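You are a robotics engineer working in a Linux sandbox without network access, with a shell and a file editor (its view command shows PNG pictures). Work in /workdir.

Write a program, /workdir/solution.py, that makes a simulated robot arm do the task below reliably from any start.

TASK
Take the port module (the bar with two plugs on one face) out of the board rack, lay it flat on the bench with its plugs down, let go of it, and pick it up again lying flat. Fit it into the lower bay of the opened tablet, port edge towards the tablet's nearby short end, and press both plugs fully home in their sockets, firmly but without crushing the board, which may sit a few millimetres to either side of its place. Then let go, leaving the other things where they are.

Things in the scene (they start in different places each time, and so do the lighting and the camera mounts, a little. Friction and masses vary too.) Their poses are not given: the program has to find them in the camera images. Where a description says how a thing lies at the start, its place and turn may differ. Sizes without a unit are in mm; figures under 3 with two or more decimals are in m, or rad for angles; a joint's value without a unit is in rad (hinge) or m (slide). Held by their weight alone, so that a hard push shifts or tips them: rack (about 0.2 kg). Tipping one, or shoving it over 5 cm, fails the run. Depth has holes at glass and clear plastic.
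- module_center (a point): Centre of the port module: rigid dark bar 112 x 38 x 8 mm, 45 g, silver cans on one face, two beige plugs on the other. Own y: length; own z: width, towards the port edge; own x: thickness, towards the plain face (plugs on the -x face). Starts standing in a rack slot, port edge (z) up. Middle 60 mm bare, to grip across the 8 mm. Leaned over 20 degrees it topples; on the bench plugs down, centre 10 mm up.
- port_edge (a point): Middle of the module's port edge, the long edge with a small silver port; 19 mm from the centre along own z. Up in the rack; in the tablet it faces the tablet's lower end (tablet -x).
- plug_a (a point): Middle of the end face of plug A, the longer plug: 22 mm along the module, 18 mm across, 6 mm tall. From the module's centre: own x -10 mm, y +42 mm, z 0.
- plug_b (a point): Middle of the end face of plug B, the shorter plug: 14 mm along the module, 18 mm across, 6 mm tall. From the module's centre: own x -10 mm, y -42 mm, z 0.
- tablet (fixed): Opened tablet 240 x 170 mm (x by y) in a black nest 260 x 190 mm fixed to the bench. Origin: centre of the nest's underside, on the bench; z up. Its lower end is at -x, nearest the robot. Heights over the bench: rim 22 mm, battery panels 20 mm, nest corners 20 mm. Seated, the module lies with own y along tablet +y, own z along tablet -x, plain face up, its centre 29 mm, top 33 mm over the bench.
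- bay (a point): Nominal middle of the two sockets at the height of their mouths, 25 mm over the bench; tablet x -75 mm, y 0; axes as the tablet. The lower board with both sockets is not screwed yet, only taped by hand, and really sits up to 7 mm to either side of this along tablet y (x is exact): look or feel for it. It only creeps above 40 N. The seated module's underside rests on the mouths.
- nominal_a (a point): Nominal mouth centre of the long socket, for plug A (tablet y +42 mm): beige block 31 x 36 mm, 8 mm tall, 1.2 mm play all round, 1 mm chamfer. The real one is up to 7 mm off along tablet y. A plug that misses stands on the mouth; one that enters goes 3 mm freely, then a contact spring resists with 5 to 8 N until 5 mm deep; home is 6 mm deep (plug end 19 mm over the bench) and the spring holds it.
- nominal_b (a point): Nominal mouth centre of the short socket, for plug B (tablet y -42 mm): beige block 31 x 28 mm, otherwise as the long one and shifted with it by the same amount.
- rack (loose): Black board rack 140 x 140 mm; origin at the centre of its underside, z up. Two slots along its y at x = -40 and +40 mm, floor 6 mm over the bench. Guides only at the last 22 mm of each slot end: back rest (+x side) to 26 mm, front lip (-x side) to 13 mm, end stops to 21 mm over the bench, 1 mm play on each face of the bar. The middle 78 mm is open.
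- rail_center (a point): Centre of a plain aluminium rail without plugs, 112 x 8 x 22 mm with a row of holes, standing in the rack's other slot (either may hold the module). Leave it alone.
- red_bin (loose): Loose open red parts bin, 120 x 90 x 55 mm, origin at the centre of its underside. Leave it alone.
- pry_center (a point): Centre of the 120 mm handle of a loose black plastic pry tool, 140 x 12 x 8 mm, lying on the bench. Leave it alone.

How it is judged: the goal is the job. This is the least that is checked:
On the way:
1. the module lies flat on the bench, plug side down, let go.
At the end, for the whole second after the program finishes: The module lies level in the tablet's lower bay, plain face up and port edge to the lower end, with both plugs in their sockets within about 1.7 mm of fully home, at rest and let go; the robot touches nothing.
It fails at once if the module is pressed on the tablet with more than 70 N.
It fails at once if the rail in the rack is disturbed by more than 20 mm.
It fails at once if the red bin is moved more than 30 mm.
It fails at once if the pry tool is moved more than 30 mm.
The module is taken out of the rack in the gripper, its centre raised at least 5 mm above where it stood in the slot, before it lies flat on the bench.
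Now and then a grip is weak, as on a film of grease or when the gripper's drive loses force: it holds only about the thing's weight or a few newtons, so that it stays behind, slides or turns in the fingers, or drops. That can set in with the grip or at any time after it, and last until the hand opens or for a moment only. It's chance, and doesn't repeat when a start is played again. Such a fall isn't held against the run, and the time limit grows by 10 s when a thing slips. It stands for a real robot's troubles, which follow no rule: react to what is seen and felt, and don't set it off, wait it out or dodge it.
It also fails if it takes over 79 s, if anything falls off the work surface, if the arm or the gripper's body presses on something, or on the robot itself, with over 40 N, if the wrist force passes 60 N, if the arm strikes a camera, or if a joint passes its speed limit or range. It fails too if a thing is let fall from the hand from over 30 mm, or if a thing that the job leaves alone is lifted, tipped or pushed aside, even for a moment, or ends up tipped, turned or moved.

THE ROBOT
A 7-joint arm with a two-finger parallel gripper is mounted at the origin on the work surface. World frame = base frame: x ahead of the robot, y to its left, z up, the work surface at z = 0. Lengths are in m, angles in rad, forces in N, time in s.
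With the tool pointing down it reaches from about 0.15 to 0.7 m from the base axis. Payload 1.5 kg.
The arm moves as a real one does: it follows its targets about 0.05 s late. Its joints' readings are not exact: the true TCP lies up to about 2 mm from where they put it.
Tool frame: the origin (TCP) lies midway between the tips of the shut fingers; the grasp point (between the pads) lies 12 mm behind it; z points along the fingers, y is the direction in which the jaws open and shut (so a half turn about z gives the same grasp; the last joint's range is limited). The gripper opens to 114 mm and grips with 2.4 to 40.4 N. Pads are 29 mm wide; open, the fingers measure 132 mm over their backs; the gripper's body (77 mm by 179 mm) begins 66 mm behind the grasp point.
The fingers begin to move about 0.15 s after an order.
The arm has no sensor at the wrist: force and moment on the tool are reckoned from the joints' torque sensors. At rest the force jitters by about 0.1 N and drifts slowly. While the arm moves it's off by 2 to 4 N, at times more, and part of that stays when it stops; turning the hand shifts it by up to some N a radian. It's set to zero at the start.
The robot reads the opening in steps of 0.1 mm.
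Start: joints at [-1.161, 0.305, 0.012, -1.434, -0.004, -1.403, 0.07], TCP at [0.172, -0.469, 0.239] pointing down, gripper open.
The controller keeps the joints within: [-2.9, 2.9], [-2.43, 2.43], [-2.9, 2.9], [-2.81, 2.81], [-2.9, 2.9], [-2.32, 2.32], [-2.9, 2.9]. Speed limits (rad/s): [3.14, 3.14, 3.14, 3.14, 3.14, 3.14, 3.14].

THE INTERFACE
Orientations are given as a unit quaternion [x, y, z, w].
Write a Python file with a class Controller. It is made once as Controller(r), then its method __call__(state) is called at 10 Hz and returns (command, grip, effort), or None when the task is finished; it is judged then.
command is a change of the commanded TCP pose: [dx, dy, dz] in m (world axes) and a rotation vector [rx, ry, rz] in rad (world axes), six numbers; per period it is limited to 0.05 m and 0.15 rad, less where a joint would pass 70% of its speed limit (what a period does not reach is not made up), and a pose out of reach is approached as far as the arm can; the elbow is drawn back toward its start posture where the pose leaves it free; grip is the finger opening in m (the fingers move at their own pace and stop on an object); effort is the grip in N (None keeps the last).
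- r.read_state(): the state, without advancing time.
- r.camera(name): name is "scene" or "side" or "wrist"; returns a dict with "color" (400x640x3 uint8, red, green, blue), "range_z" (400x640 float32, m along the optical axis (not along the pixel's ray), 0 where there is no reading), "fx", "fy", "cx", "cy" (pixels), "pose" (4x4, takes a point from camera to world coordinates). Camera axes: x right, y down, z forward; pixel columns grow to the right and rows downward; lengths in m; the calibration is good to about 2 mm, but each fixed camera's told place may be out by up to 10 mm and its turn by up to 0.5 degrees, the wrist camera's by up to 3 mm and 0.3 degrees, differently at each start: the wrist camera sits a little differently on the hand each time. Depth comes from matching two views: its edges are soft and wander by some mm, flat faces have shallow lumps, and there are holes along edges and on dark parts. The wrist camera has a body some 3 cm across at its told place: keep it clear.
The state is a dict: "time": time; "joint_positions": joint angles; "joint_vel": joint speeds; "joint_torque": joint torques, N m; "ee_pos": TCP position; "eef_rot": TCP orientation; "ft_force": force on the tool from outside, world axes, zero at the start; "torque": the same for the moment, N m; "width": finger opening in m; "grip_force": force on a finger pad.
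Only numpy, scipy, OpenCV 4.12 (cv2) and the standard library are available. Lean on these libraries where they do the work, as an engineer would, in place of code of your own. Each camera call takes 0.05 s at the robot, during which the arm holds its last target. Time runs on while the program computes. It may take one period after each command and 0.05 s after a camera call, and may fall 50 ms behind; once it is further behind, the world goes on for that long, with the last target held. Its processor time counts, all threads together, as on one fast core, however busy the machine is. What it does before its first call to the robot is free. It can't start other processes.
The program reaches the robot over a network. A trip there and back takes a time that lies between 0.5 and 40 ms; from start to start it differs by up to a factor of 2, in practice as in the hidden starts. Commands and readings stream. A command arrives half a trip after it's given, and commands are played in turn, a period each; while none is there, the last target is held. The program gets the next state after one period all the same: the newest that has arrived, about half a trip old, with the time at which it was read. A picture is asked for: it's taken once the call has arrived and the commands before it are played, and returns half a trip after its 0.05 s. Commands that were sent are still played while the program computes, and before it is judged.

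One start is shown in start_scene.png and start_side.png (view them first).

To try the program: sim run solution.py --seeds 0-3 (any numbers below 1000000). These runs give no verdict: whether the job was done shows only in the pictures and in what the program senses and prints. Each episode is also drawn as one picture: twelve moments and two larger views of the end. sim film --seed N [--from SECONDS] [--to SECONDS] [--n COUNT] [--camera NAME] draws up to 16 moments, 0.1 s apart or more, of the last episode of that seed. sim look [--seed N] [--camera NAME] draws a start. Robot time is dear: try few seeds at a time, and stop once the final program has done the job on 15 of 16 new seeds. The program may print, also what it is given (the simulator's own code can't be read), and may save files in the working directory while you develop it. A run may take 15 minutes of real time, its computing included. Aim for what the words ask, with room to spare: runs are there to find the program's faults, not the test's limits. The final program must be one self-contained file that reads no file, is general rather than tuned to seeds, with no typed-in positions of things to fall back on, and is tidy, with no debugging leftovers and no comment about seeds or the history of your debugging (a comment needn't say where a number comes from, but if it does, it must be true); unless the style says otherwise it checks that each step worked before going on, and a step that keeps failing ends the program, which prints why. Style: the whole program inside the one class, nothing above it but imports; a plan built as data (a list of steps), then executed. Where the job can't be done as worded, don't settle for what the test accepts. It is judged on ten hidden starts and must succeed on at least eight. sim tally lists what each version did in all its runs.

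View /workdir/start_scene.png

View /workdir/start_side.png

```bash
cd /workdir; ls -la; sim --help; sim run --help; sim film --help; sim look --help; nproc; python3 -c "import sys;print(sys.version)"; python3 -c "import matplotlib"
```

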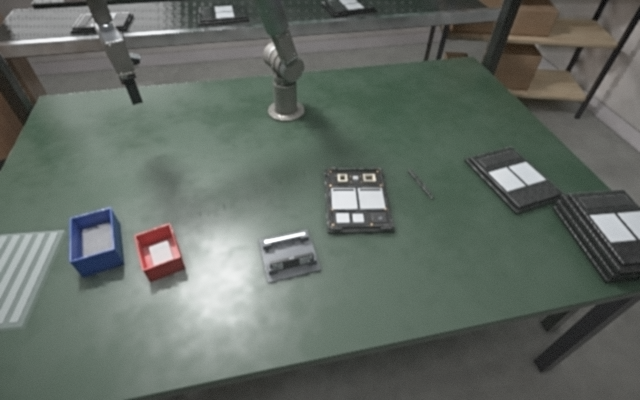

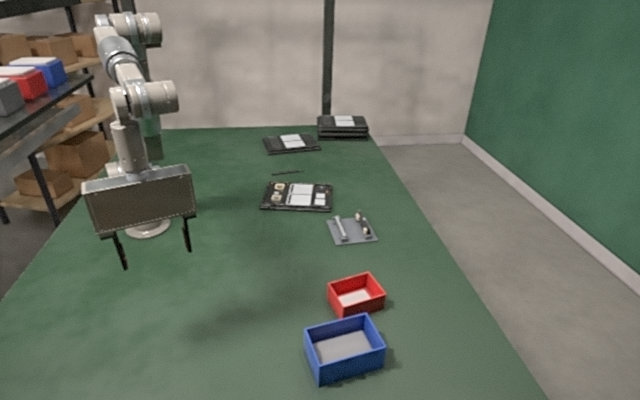

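```text
total 652
drwxr-xr-x  3 agent agent   4096 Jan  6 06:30 .
drwxr-xr-x 23 root  root    4096 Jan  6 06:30 ..
drwxr-xr-x  2 agent agent   4096 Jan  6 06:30 pics
-rw-r--r--  1 agent agent 313339 Jan  1  1970 start_scene.png
-rw-r--r--  1 agent agent 336066 Jan  1  1970 start_side.png
usage: sim [-h] {run,look,film,tally} ...

positional arguments:
  {run,look,film,tally}

options:
  -h, --help            show this help message and exit
usage: sim run [-h] [--seeds SEEDS] [--film] program

positional arguments:
  program

options:
  -h, --help     show this help message and exit
  --seeds SEEDS
  --film
usage: sim film [-h] [--seed SEED] [--from START] [--to STOP] [--n N]
                [--camera CAMERA]

options:
  -h, --help       show this help message and exit
  --seed SEED
  --from START
  --to STOP
  --n N
  --camera CAMERA
usage: sim look [-h] [--seed SEED] [--camera CAMERA]

options:
  -h, --help       show this help message and exit
  --seed SEED
  --camera CAMERA
4
3.13.15 (main, Aug  5 2026, 12:25:43) [GCC 15.3.0]
Traceback (most recent call last):
  File "<string>", line 1, in <module>
    import matplotlib
ModuleNotFoundError: No module named 'matplotlib'
```

```bash
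cd /workdir; for s in 1 2 3 4 5 6; do sim look --seed $s --camera scene; done; sim look --seed 1 --camera wrist; ls pics; sim tally
```

```text
picture: /workdir/pics/look_1.png
picture: /workdir/pics/look_2.png
picture: /workdir/pics/look_3.png
picture: /workdir/pics/look_4.png
picture: /workdir/pics/look_5.png
picture: /workdir/pics/look_6.png
picture: /workdir/pics/look_7.png
look_1.png
look_2.png
look_3.png
look_4.png
look_5.png
look_6.png
look_7.png
no runs yet
```

```bash
cd /workdir; python3 -c "
import cv2,numpy as np
I=[cv2.imread(f'pics/look_{i}.png') for i in range(1,8)]
print([i.shape for i in I])
cv2.imwrite('m.png',np.vstack([np.hstack(I[0:2]),np.hstack(I[2:4]),np.hstack(I[4:6])]))"
```

View /workdir/m.png

View /workdir/pics/look_7.png

```text
[(400, 640, 3), (400, 640, 3), (400, 640, 3), (400, 640, 3), (400, 640, 3), (400, 640, 3), (400, 640, 3)]
```

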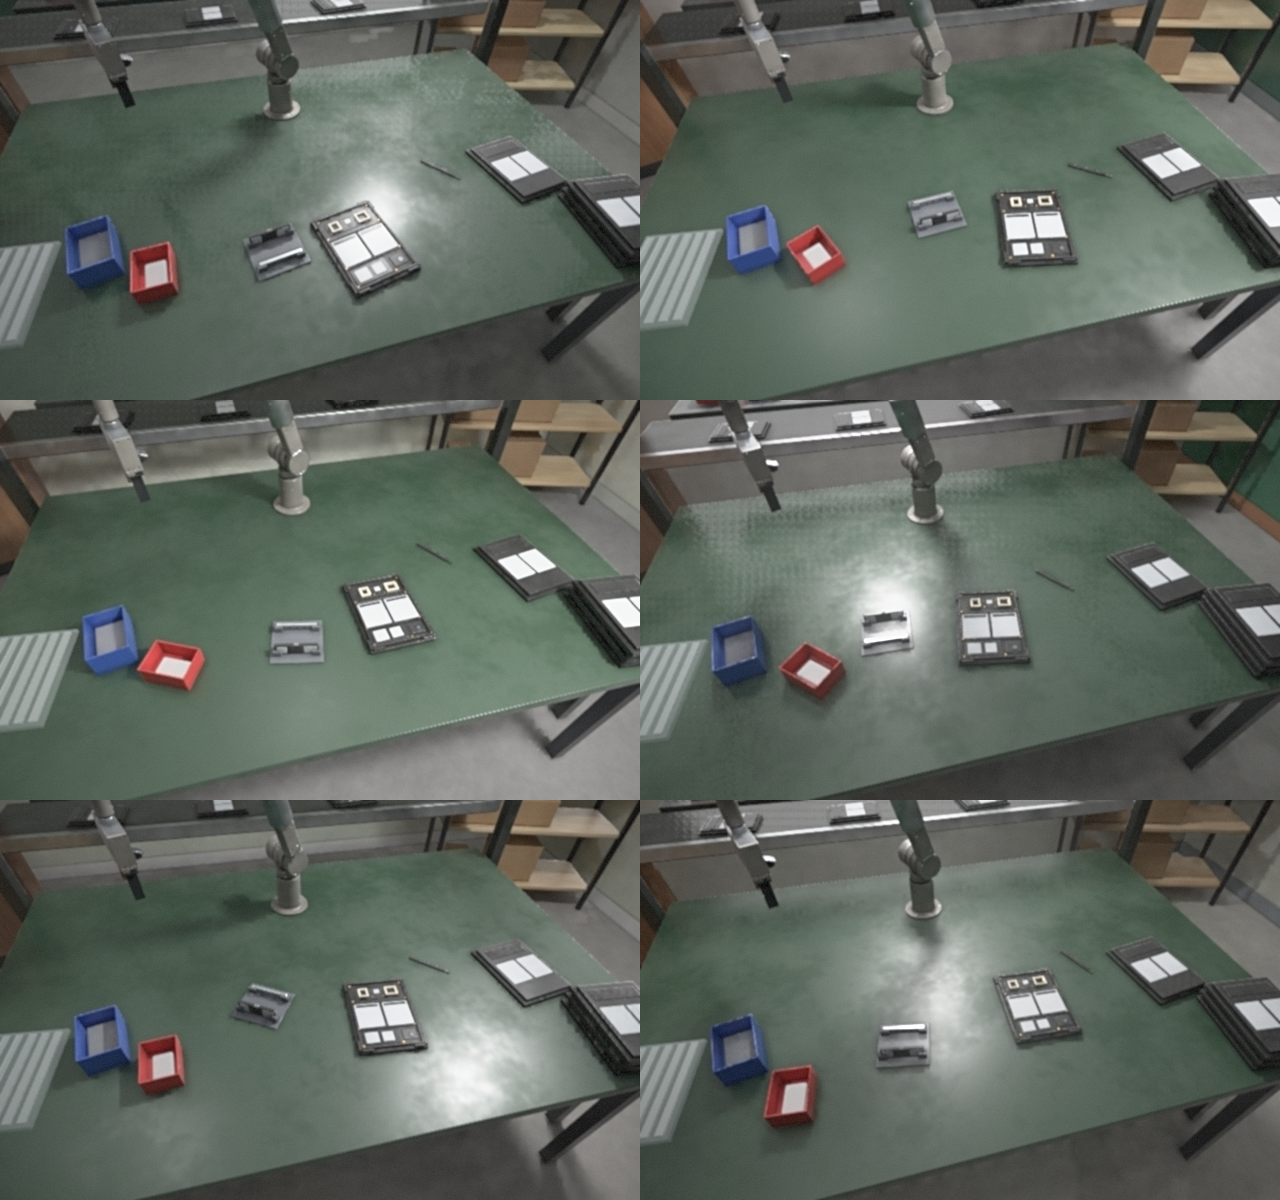

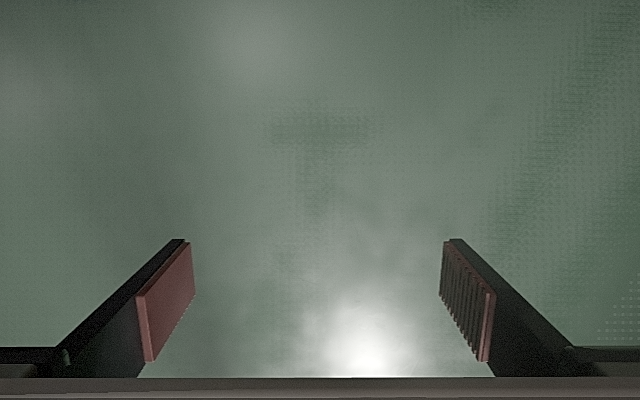

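```bash
cd /workdir; mkdir -p data; cat > explore.py <<'E'
import numpy as np, pickle, time
from scipy.spatial.transform import Rotation as R
class Controller:
    def __init__(s,r):
        s.r=r; s.g=None; s.out=[]
    def snap(s,n):
        c=s.r.camera(n); s.out.append((n,c,s.r.read_state())); return c
    def move(s,p,rot=None,v=0.3,w=0.114):
        p=np.array(p); p0=s.p.copy(); R0=s.R; rot=R0 if rot is None else rot
        rv=(rot*R0.inv()).as_rotvec()
        n=int(np.ceil(max(np.linalg.norm(p-p0)/v,np.linalg.norm(rv)/0.9,0.2)*15))
        for i in range(1,n+1):
            u=i/n; u=u*u*(3-2*u); q=p0+(p-p0)*u; Q=R.from_rotvec(rv*u)*R0
            c=np.r_[q-s.p,(Q*s.R.inv()).as_rotvec()]; s.p=q; s.R=Q
            yield c,w,20
        for i in range(4):
            yield np.zeros(6),w,20
            print(round(s.s['time'],2),np.round((s.s['ee_pos']-s.p)*1e3,2),np.round(s.s['ft_force'],2))
        print(np.round(s.s['joint_positions'],2))
    def run(s):
        np.set_printoptions(suppress=True,precision=4)
        print(s.s); s.p=np.array(s.s['ee_pos']); s.R=R.from_quat(s.s['eef_rot']); print(s.R.as_matrix())
        for n in ('scene','side','wrist'):
            c=s.snap(n); print(n,c['fx'],c['fy'],c['cx'],c['cy']); print(c['pose'])
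        T=np.eye(4);T[:3,:3]=s.R.as_matrix();T[:3,3]=s.p; print(np.linalg.inv(T)@c['pose'])
        for p in ([.47,-.12,.22],[.47,-.12,.12],[.45,.12,.22],[.42,.12,.12]):
            yield from s.move(p); s.snap('wrist')
        s.snap('scene')
        pickle.dump(s.out,open('data/ex_%d.pkl'%int(time.time()),'wb'))
    def __call__(s,st):
        s.s=st
        if s.g is None: s.g=s.run()
        return next(s.g,None)
E
sim run explore.py --seeds 1-1; ls data pics
```

```text
seed 1: ran (8.43 s)
  peaks (forces smoothed over 0.04 s; joint_speed as a share of its limit): {'wrist_N': 1.71, 'joint_speed': 0.23}
  printed:
    {'time': 0.0, 'joint_positions': array([-1.163 ,  0.3094,  0.0145, -1.4387,  0.0009, -1.3999,  0.0685]), 'joint_vel': array([-0.0018, -0.0034,  0.0002,  0.0046,  0.0052,  0.012 ,  0.0034]), 'joint_torque': array([ -0.1119, -15.3547,  -0.6364,   8.3176,  -0.3674,  -0.0099,
             0.0248]), 'ee_pos': array([ 0.1737, -0.4681,  0.2343]), 'eef_rot': array([ 0.8203, -0.572 , -0.0014, -0.0039]), 'ft_force': array([0., 0., 0.]), 'torque': array([ 0.006 , -0.0137,  0.004 ]), 'grip_force': 0.0, 'width': 0.11424}
    [[ 0.3457 -0.9383  0.0022]
     [-0.9383 -0.3457  0.008 ]
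     [-0.0067 -0.0048 -1.    ]]
    scene 380.4293845001044 380.4293845001044 321.4599077917387 202.65223459030787
    [[ 0.2602  0.7058 -0.6589  1.2448]
     [ 0.9655 -0.1836  0.1846 -0.1842]
     [ 0.0093 -0.6842 -0.7292  0.8094]
     [ 0.      0.      0.      1.    ]]
    side 387.6253215924321 387.6253215924321 318.99065879982226 201.3458195818188
    [[ 0.9901 -0.0925  0.1052  0.4253]
     [-0.1377 -0.5072  0.8508 -1.1271]
     [-0.0253 -0.8569 -0.5149  0.7328]
     [ 0.      0.      0.      1.    ]]
    wrist 386.8644549592216 386.8644549592216 319.9517477880203 200.5256191774971
    [[-0.9383 -0.3334 -0.0915  0.1998]
     [-0.3457  0.9007  0.2631 -0.541 ]
     [-0.0053  0.2785 -0.9604  0.3988]
     [ 0.      0.      0.      1.    ]]
    [[ 0.0001 -0.9623 -0.2721  0.0763]
     [ 1.      0.0002 -0.0004 -0.0001]
     [ 0.0005 -0.2721  0.9623 -0.165 ]
     [ 0.      0.      0.      1.    ]]
    2.62 [-1.43  0.07  4.37] [ 1.09  1.63 -1.33]
    2.72 [-1.7  -1.41  4.3 ] [ 0.14  1.96 -1.26]
    2.82 [-1.82 -2.33  4.24] [ 0.14  1.97 -1.39]
    2.92 [-1.88 -2.86  4.21] [-0.53  1.39 -1.09]
    [-0.35  0.25  0.21 -1.54 -0.05 -1.35  1.08]
    3.7 [-0.78 -1.18  4.69] [ 0.53  1.5  -2.8 ]
    3.8 [-0.83 -1.65  4.71] [ 0.53  2.92 -2.31]
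    3.9 [-1.06 -1.56  4.75] [-0.    2.28 -0.75]
    4.0 [-1.41 -1.4   4.58] [-0.05  1.96 -0.79]
    [-0.28  0.34  0.12 -1.71 -0.05 -1.1   1.08]
    5.58 [-2.67  1.37  3.83] [-0.02  0.72 -0.18]
    5.68 [-2.07 -0.87  4.52] [ 0.2   1.65 -0.04]
    5.78 [-1.75 -2.39  5.08] [ 0.63 -0.11 -0.08]
    5.88 [-1.42 -3.41  5.48] [-0.25  1.2  -0.67]
    [ 0.19  0.21  0.17 -1.6  -0.04 -1.34  1.59]
    6.67 [-0.75  0.3   5.15] [0.6  2.06 0.33]
    6.77 [-1.27  0.41  5.1 ] [0.55 0.94 0.61]
    6.87 [-1.25 -0.47  4.88] [ 1.42  2.43 -0.22]
    6.97 [-1.44 -0.92  4.56] [2.34 1.97 0.27]
    [ 0.28  0.24  0.09 -1.84 -0.02 -1.06  1.6 ]
seed 1 drawn, picture: /workdir/pics/film_1_1.png
1 run
data:
ex_1799217163.pkl

pics:
film_1_1.png
look_1.png
look_2.png
look_3.png
look_4.png
look_5.png
look_6.png
look_7.png
```

```bash
cd /workdir; cat > v.py <<'E'
import pickle,sys,cv2,numpy as np
def cloud(c):
    v,u=np.mgrid[:400,:640]; z=c['range_z']
    P=np.stack([(u-c['cx'])/c['fx']*z,(v-c['cy'])/c['fy']*z,z],-1)
    return P@c['pose'][:3,:3].T+c['pose'][:3,3]
def hm(c,lo=-.005,hi=.05):
    h=cloud(c)[...,2]; im=cv2.applyColorMap(np.uint8(np.clip((h-lo)/(hi-lo),0,1)*255),cv2.COLORMAP_TURBO); im[c['range_z']==0]=0; return im
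if __name__=='__main__':
    o=pickle.load(open(sys.argv[1],'rb')); idx=[int(a) for a in sys.argv[2:]]
    cv2.imwrite('m.png',np.vstack([np.hstack([o[i][1]['color'][...,::-1],hm(o[i][1])]) for i in idx]))
E
python3 v.py data/ex_*.pkl 0 1 2; cp m.png m2.png;  python3 v.py data/ex_*.pkl 3 4 5 6
```

View /workdir/m2.png

View /workdir/m.png

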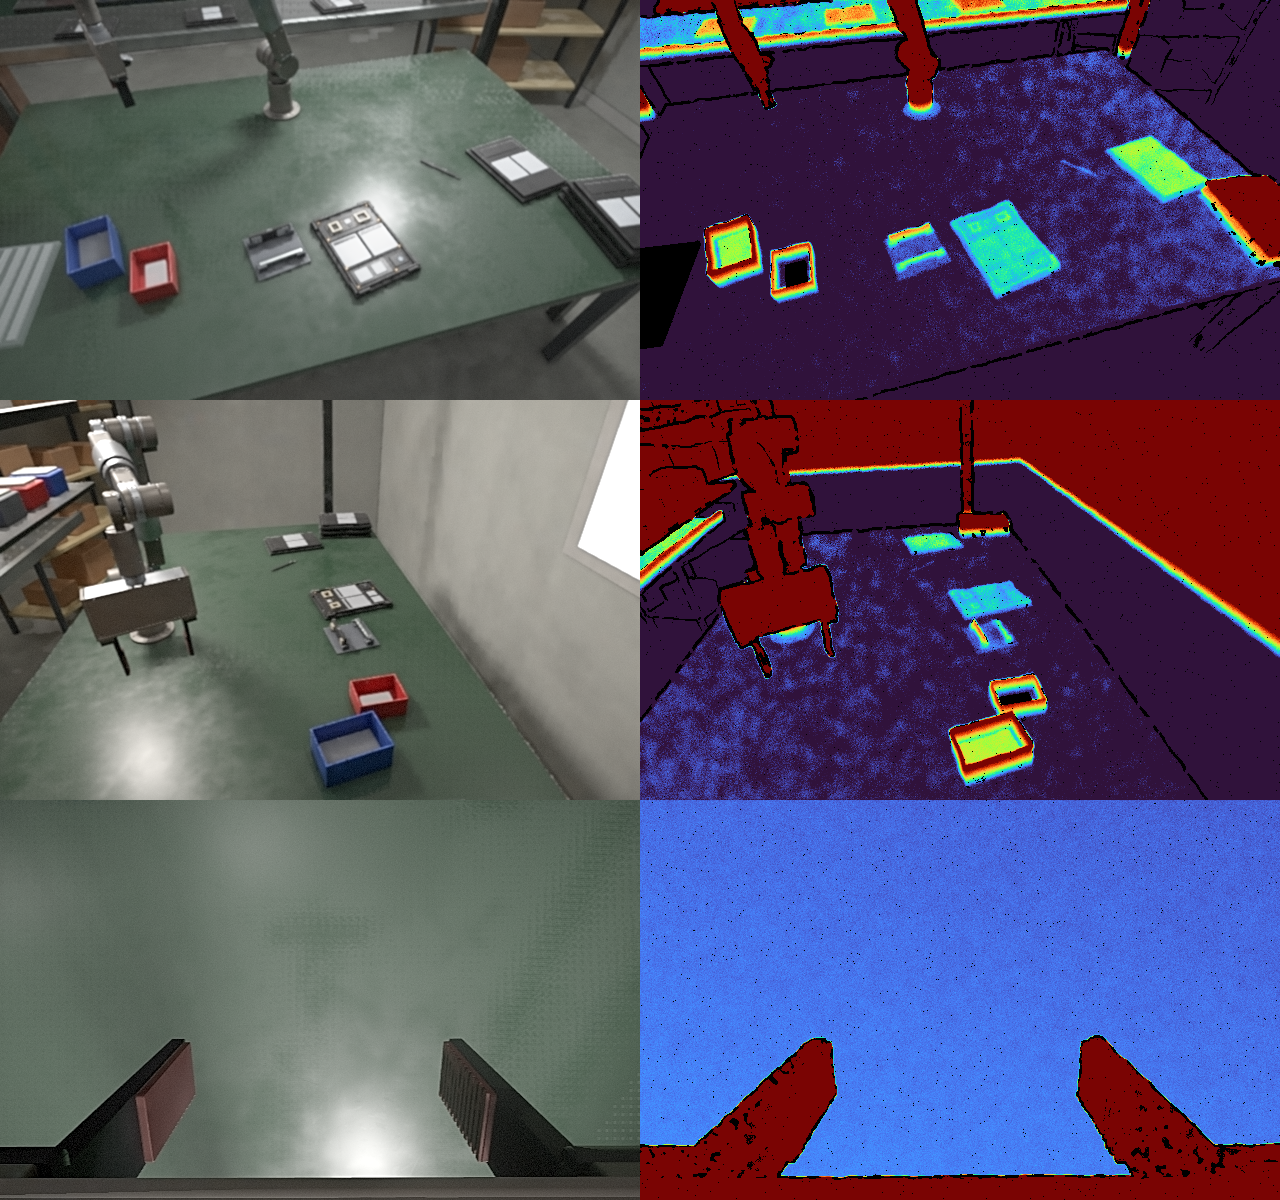

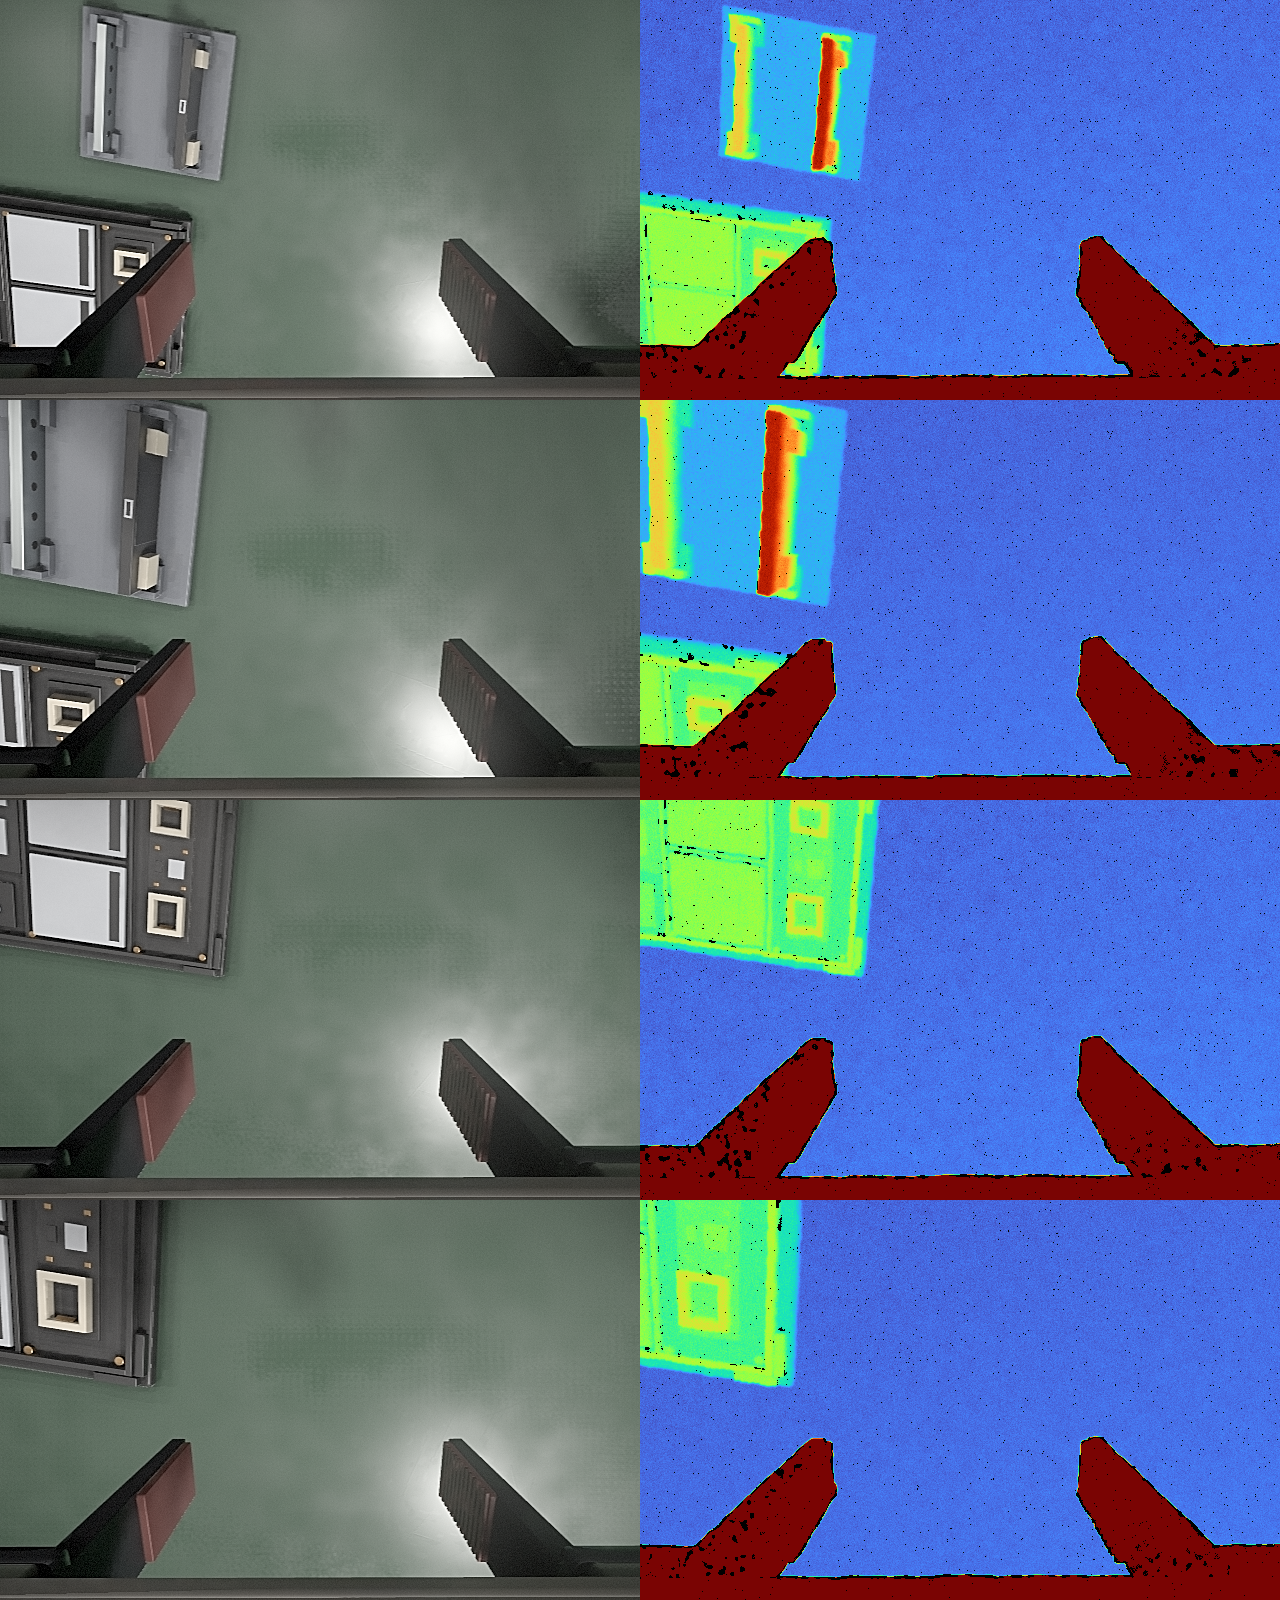

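```bash
cd /workdir; cat > snap.py <<'E'
import pickle, time
class Controller:
    def __init__(s,r): s.r=r
    def __call__(s,st):
        pickle.dump([(n,s.r.camera(n),st) for n in ('scene','side','wrist')],open('data/sc_%d.pkl'%int(time.time()*1000),'wb'))
E
sim run snap.py --seeds 2-13 | grep -c ran
cat > coarse.py <<'E'
import pickle,glob,cv2,numpy as np
from v import cloud
ims=[]
for f in sorted(glob.glob('data/sc_*')):
    o=pickle.load(open(f,'rb')); c=o[0][1]
    P=cloud(c)[c['range_z']>0]; C=c['color'][c['range_z']>0]
    m=(P[:,0]>.1)&(P[:,0]<.85)&(abs(P[:,1])<.7); P=P[m]; C=C[m]
    k=abs(P[:,2])<.03
    for t in (.01,.006,.004,.003):
        co=np.linalg.lstsq(np.c_[P[k,:2],np.ones(k.sum())],P[k,2],rcond=None)[0]; h=P[:,2]-P[:,:2]@co[:2]-co[2]; k=abs(h)<t
    i=((P[:,0]-.1)/.004).astype(int); j=((P[:,1]+.7)/.004).astype(int)
    S=np.zeros((188,350));N=S.copy(); np.add.at(S,(i,j),h); np.add.at(N,(i,j),1)
    H=cv2.GaussianBlur(S,(0,0),.8)/(cv2.GaussianBlur(N,(0,0),.8)+1e-6)
    im=cv2.applyColorMap(np.uint8(np.clip((H+.005)/.055,0,1)*255),cv2.COLORMAP_TURBO); im[cv2.GaussianBlur(N,(0,0),.8)<.1]=0
    im[::25]//=2; im[:,::25]//=2
    ims.append(im); print(co.round(4), o[0][2]['ee_pos'])
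cv2.imwrite('m.png',cv2.resize(np.vstack([np.hstack(ims[i:i+3]) for i in range(0,12,3)]),None,fx=1.5,fy=1.5))
E
python3 coarse.py
```

View /workdir/m.png

```text
12
[ 0.0004  0.0082 -0.0055] [ 0.17367231 -0.46809148  0.23428931]
[ 0.0017 -0.0029 -0.004 ] [ 0.17367108 -0.46809005  0.2342893 ]
[-0.0036 -0.0032  0.0046] [ 0.17366974 -0.4680874   0.23428901]
[-0.0043  0.0008  0.0096] [ 0.17367125 -0.46809114  0.23428995]
[ 0.0034  0.0008 -0.0058] [ 0.17366746 -0.46809224  0.23429061]
[-0.0049  0.0024  0.0048] [ 0.17366759 -0.46808814  0.23428699]
[ 0.0024  0.0066 -0.0016] [ 0.17367387 -0.46809247  0.23429336]
[ 0.0049 -0.0061 -0.0115] [ 0.17366926 -0.46809279  0.23429087]
[ 0.0042  0.0035 -0.0015] [ 0.17367048 -0.46809059  0.23428837]
[-0.004  -0.0016  0.0036] [ 0.17366956 -0.46808878  0.23428698]
[ 0.0044 -0.0015 -0.0042] [ 0.17367145 -0.46809043  0.2342907 ]
[ 0.0061 -0.0043 -0.0129] [ 0.17367087 -0.46808985  0.23428854]
```

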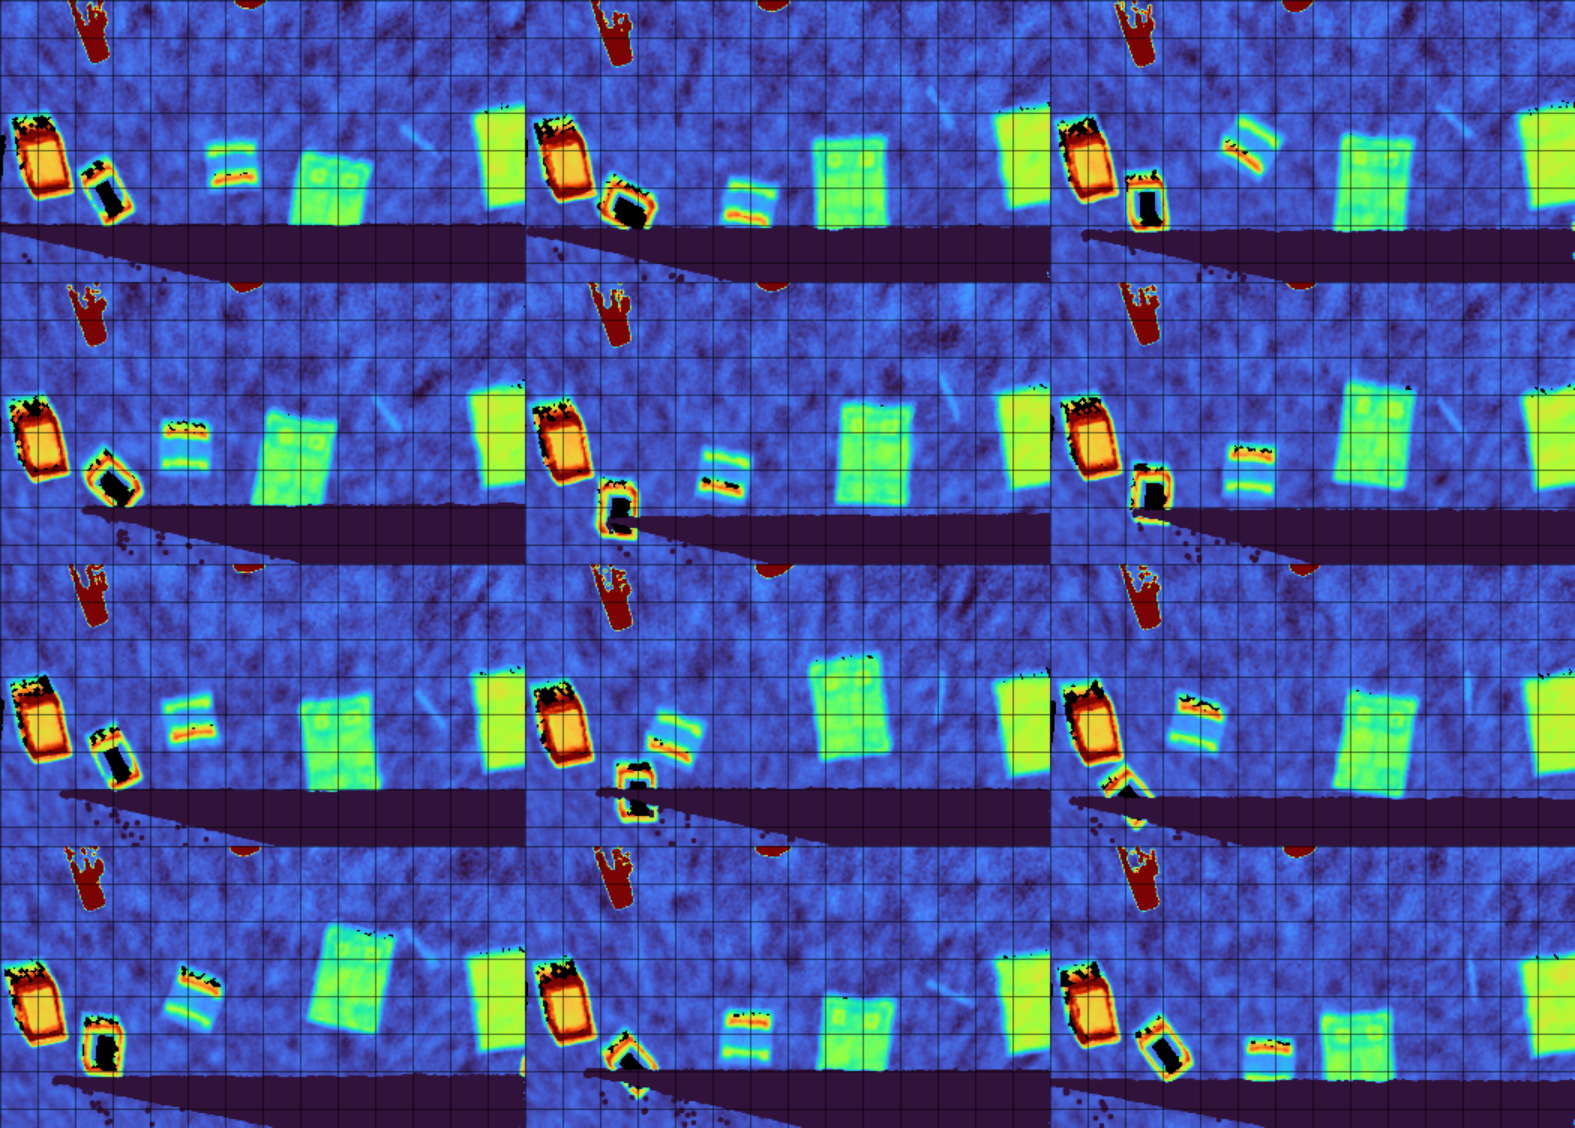

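```bash
cd /workdir; cat > p1.py <<'E'
import cv2
import numpy as np
from scipy.spatial.transform import Rotation


class Controller:
    CELL = 0.005
    MAP_ORIGIN = np.array([-0.1, -0.8])
    MAP_SHAPE = (200, 320)

    def __init__(self, r):
        self.r = r; self.run = None; self.opening=.114; self.effort=20.
        self.log=[]; self.pics=[]
    def __call__(self, state):
        self.state = state
        if self.run is None: self.run = self.main()
        c = next(self.run, None)
        self.log.append((state, self.pos.copy(), self.rot.as_quat()))
        if c is None:
            import pickle,time
            pickle.dump((self.pics,self.log),open('data/p1_%d.pkl'%time.time(),'wb'))
        return c
    def snap(self,n):
        c=self.r.camera(n); self.pics.append((n,c,self.state)); return c
    @staticmethod
    def cloud(shot):
        z = shot["range_z"]; v,u=np.indices(z.shape,dtype=np.float32)
        ok=z>0
        P=np.stack([(u-shot['cx'])/shot['fx']*z,(v-shot['cy'])/shot['fy']*z,z],-1)[ok]
        return P@shot['pose'][:3,:3].T+shot['pose'][:3,3], shot['color'][ok]
    @staticmethod
    def level(P):
        S=P[::11]; S=S[abs(S[:,2])<.03]; A=np.c_[S[:,:2],np.ones(len(S))]
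        co=np.array([0,0,np.percentile(S[:,2],30)])
        for t in (.01,.006,.004,.003):
            k=abs(S[:,2]-A@co)<t
            co=np.linalg.lstsq(A[k],S[k,2],rcond=None)[0]
        return co
    def survey(self,shot):
        P,_=self.cloud(shot)
        ij=np.floor((P[:,:2]-self.MAP_ORIGIN)/self.CELL+.5).astype(int)
        k=(ij>=0).all(1)&(ij<self.MAP_SHAPE).all(1)&(P[:,2]>-.03)&(P[:,2]<.12); P=P[k]; ij=ij[k]
        co=self.level(P); h=P[:,2]-P[:,:2]@co[:2]-co[2]
        idx=np.ravel_multi_index(ij.T,self.MAP_SHAPE); n=np.prod(self.MAP_SHAPE)
        S,N=[cv2.GaussianBlur(np.bincount(idx,w,n).reshape(self.MAP_SHAPE).astype(np.float32),(0,0),.7) for w in (h,None)]
        self.H=S/np.maximum(N,1e-3); self.seen=N>.05
    def match(self,boxes,half,turns):
        n=int(half/self.CELL); g=np.stack(np.mgrid[-n:n+1,-n:n+1],-1)*self.CELL
        best=[]
        for a in turns:
            c,s=np.cos(a),np.sin(a); q=g@np.array([[c,-s],[s,c]])
            T=np.zeros(g.shape[:2],np.float32); M=T.copy()
            for x,lx,ly,h in boxes:
                k=(abs(q[...,0]-x)<lx/2)&(abs(q[...,1])<ly/2); T[k]=h; M[k]=1
            T=cv2.GaussianBlur(T,(0,0),1)
            e=cv2.matchTemplate(self.H,T,cv2.TM_SQDIFF,mask=M)/(M*T*T).sum()
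            v,_,(j,i),_=cv2.minMaxLoc(e); best.append((v,a,self.MAP_ORIGIN+(np.array([i,j])+n)*self.CELL))
        return min(best,key=lambda b:b[0])
    def coarse(self):
        self.tab=self.match([(0,.28,.21,0),(0,.26,.19,.019)],.18,np.radians(np.arange(-90,90,6)))
        self.rack=self.match([(0,.16,.16,0),(0,.14,.14,.006),(-.04,.018,.112,.03),(.04,.018,.112,.03)],.115,np.radians(np.arange(-90,90,7.5)))
    @staticmethod
    def down(yaw,lean=0):
        # jaws along heading yaw
        c,s=np.cos(yaw),np.sin(yaw)
        return Rotation.from_matrix(np.array([[s,-c,0],[-c,-s,0],[0,0,-1]]))*Rotation.from_rotvec([lean,0,0])
    def cmd(self,p,R):
        c=np.r_[p-self.pos,(R*self.rot.inv()).as_rotvec()]; self.pos=np.array(p); self.rot=R
        return c,self.opening,self.effort
    def wait(self,n):
        for _ in range(n): yield self.cmd(self.pos,self.rot)
    def move(self,p,rot=None,v=.3):
        p=np.array(p); p0=self.pos; R0=self.rot; rot=R0 if rot is None else rot
        rv=(rot*R0.inv()).as_rotvec()
        n=int(np.ceil(max(np.linalg.norm(p-p0)/v,np.linalg.norm(rv)/0.8,0.2)*15))
        for i in range(1,n+1):
            u=i/n; u=u*u*(3-2*u)
            yield self.cmd(p0+(p-p0)*u,Rotation.from_rotvec(rv*u)*R0)
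    def main(self):
        self.pos=np.array([.172,-.469,.239]); self.rot=Rotation.from_quat(self.state['eef_rot'])
        self.survey(self.snap('scene')); self.coarse(); print(self.tab,self.rack)
        self.snap('wrist')
        _,a,c=self.tab; ex=np.array([np.cos(a),np.sin(a),0]); R=self.down(a); tx=R.apply([1,0,0])
        bay=np.r_[c,0]-.075*ex
        yield from self.move(bay-.046*tx+[0,0,.15],R); yield from self.wait(3); self.snap('wrist')
        yield from self.move(bay-.046*tx+[0,0,.07],R); yield from self.wait(15); self.snap('wrist')
        _,a,c=self.rack; R=self.down(a); tx=R.apply([1,0,0])
        yield from self.move(np.r_[c,.12]-.04*tx,R); yield from self.wait(5); shot=self.snap('wrist')
        P,C=self.cloud(shot); co=self.level(P); h=P[:,2]-P[:,:2]@co[:2]-co[2]
        Q=P[(h>.038)&(h<.05)&(np.linalg.norm(P[:,:2]-c,axis=1)<.1)][:,:2]
        m=Q.mean(0); ey=np.linalg.svd(Q-m,full_matrices=False)[2][0]; ey*=np.sign(ey[1]); t=(Q-m)@ey; m=m+ey*np.percentile(t,[1,99]).mean()
        a=np.arctan2(-ey[0],ey[1]); print(m,a,np.percentile(t,[1,99]),co); R=self.down(a); ex=np.array([np.cos(a),np.sin(a),0])
        self.opening=.035
        yield from self.move(np.r_[m,.06],R); yield from self.wait(8); self.snap('wrist')
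        yield from self.move(np.r_[m,.028],R,.08); yield from self.wait(10); self.snap('wrist')
        self.opening=0; self.effort=30; yield from self.wait(10); self.snap('wrist')
        yield from self.move(np.r_[m,.062],R,.08); yield from self.wait(2); self.snap('wrist')
        spot=np.r_[m,0]-.16*ex; lean=np.radians(38); L=self.down(a,lean); print(L.apply([0,0,1]))
        yield from self.move(spot+[0,0,.05],L,.2); yield from self.move(spot+[0,0,.028],L,.1); yield from self.wait(4); self.snap('wrist')
        f0=self.state['ft_force'][2]
        while self.pos[2]>.014 and self.state['ft_force'][2]-f0<5: yield self.cmd(self.pos-[0,0,.001],L)
        yield from self.wait(3)
        self.opening=.03; yield from self.wait(6); self.snap('wrist')
        yield from self.move(self.pos-.035*L.apply([0,0,1]),L,.05); self.opening=.07
        yield from self.move(spot-.046*tx+[0,0,.07],R); yield from self.wait(5); self.snap('wrist')
        self.snap('scene'); self.snap('side')
E
cat > t.py <<'E'
from p1 import *
import glob,pickle,time
for f in sorted(glob.glob('data/sc_*')):
    o=pickle.load(open(f,'rb')); c=Controller(None); t=time.process_time(); c.survey(o[0][1]); c.coarse(); print(np.round(np.hstack(c.tab),3),np.round(np.hstack(c.rack),3),time.process_time()-t)
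print(c.down(0,.6).apply([0,0,1]))
E
python3 t.py
```

```text
[ 0.022 -0.209  0.65   0.175] [ 0.243  0.131  0.535 -0.08 ] 0.6596000959999999
[0.023 0.    0.6   0.17 ] [ 0.212 -0.262  0.64  -0.1  ] 0.6190630240000001
[ 0.022 -0.105  0.595  0.16 ] [ 0.284 -0.524  0.485 -0.165] 0.6289306359999998
[ 0.022 -0.209  0.59   0.085] [ 0.301 -0.131  0.54  -0.205] 0.6112639930000001
[ 0.028 -0.105  0.56   0.23 ] [ 0.216 -0.131  0.61  -0.17 ] 0.584208856
[ 0.021 -0.105  0.51   0.165] [ 0.311 -0.131  0.6   -0.165] 0.5898539680000003
[0.02  0.105 0.59  0.205] [ 0.301  0.131  0.515 -0.195] 0.5740617370000001
[0.019 0.105 0.485 0.165] [ 0.257 -0.393  0.56  -0.3  ] 0.5793484690000001
[ 0.032 -0.209  0.58   0.17 ] [ 0.359 -0.262  0.53  -0.305] 0.5727329210000001
[ 0.023 -0.209  0.455  0.24 ] [ 0.296 -0.393  0.51  -0.18 ] 0.5675384709999998
[ 0.023 -0.105  0.635  0.18 ] [ 0.303 -0.131  0.61  -0.11 ] 0.5695679139999994
[0.024 0.105 0.675 0.125] [ 0.276 -0.131  0.68  -0.115] 0.5559140010000005
[ 0.56464247  0.         -0.82533561]
```

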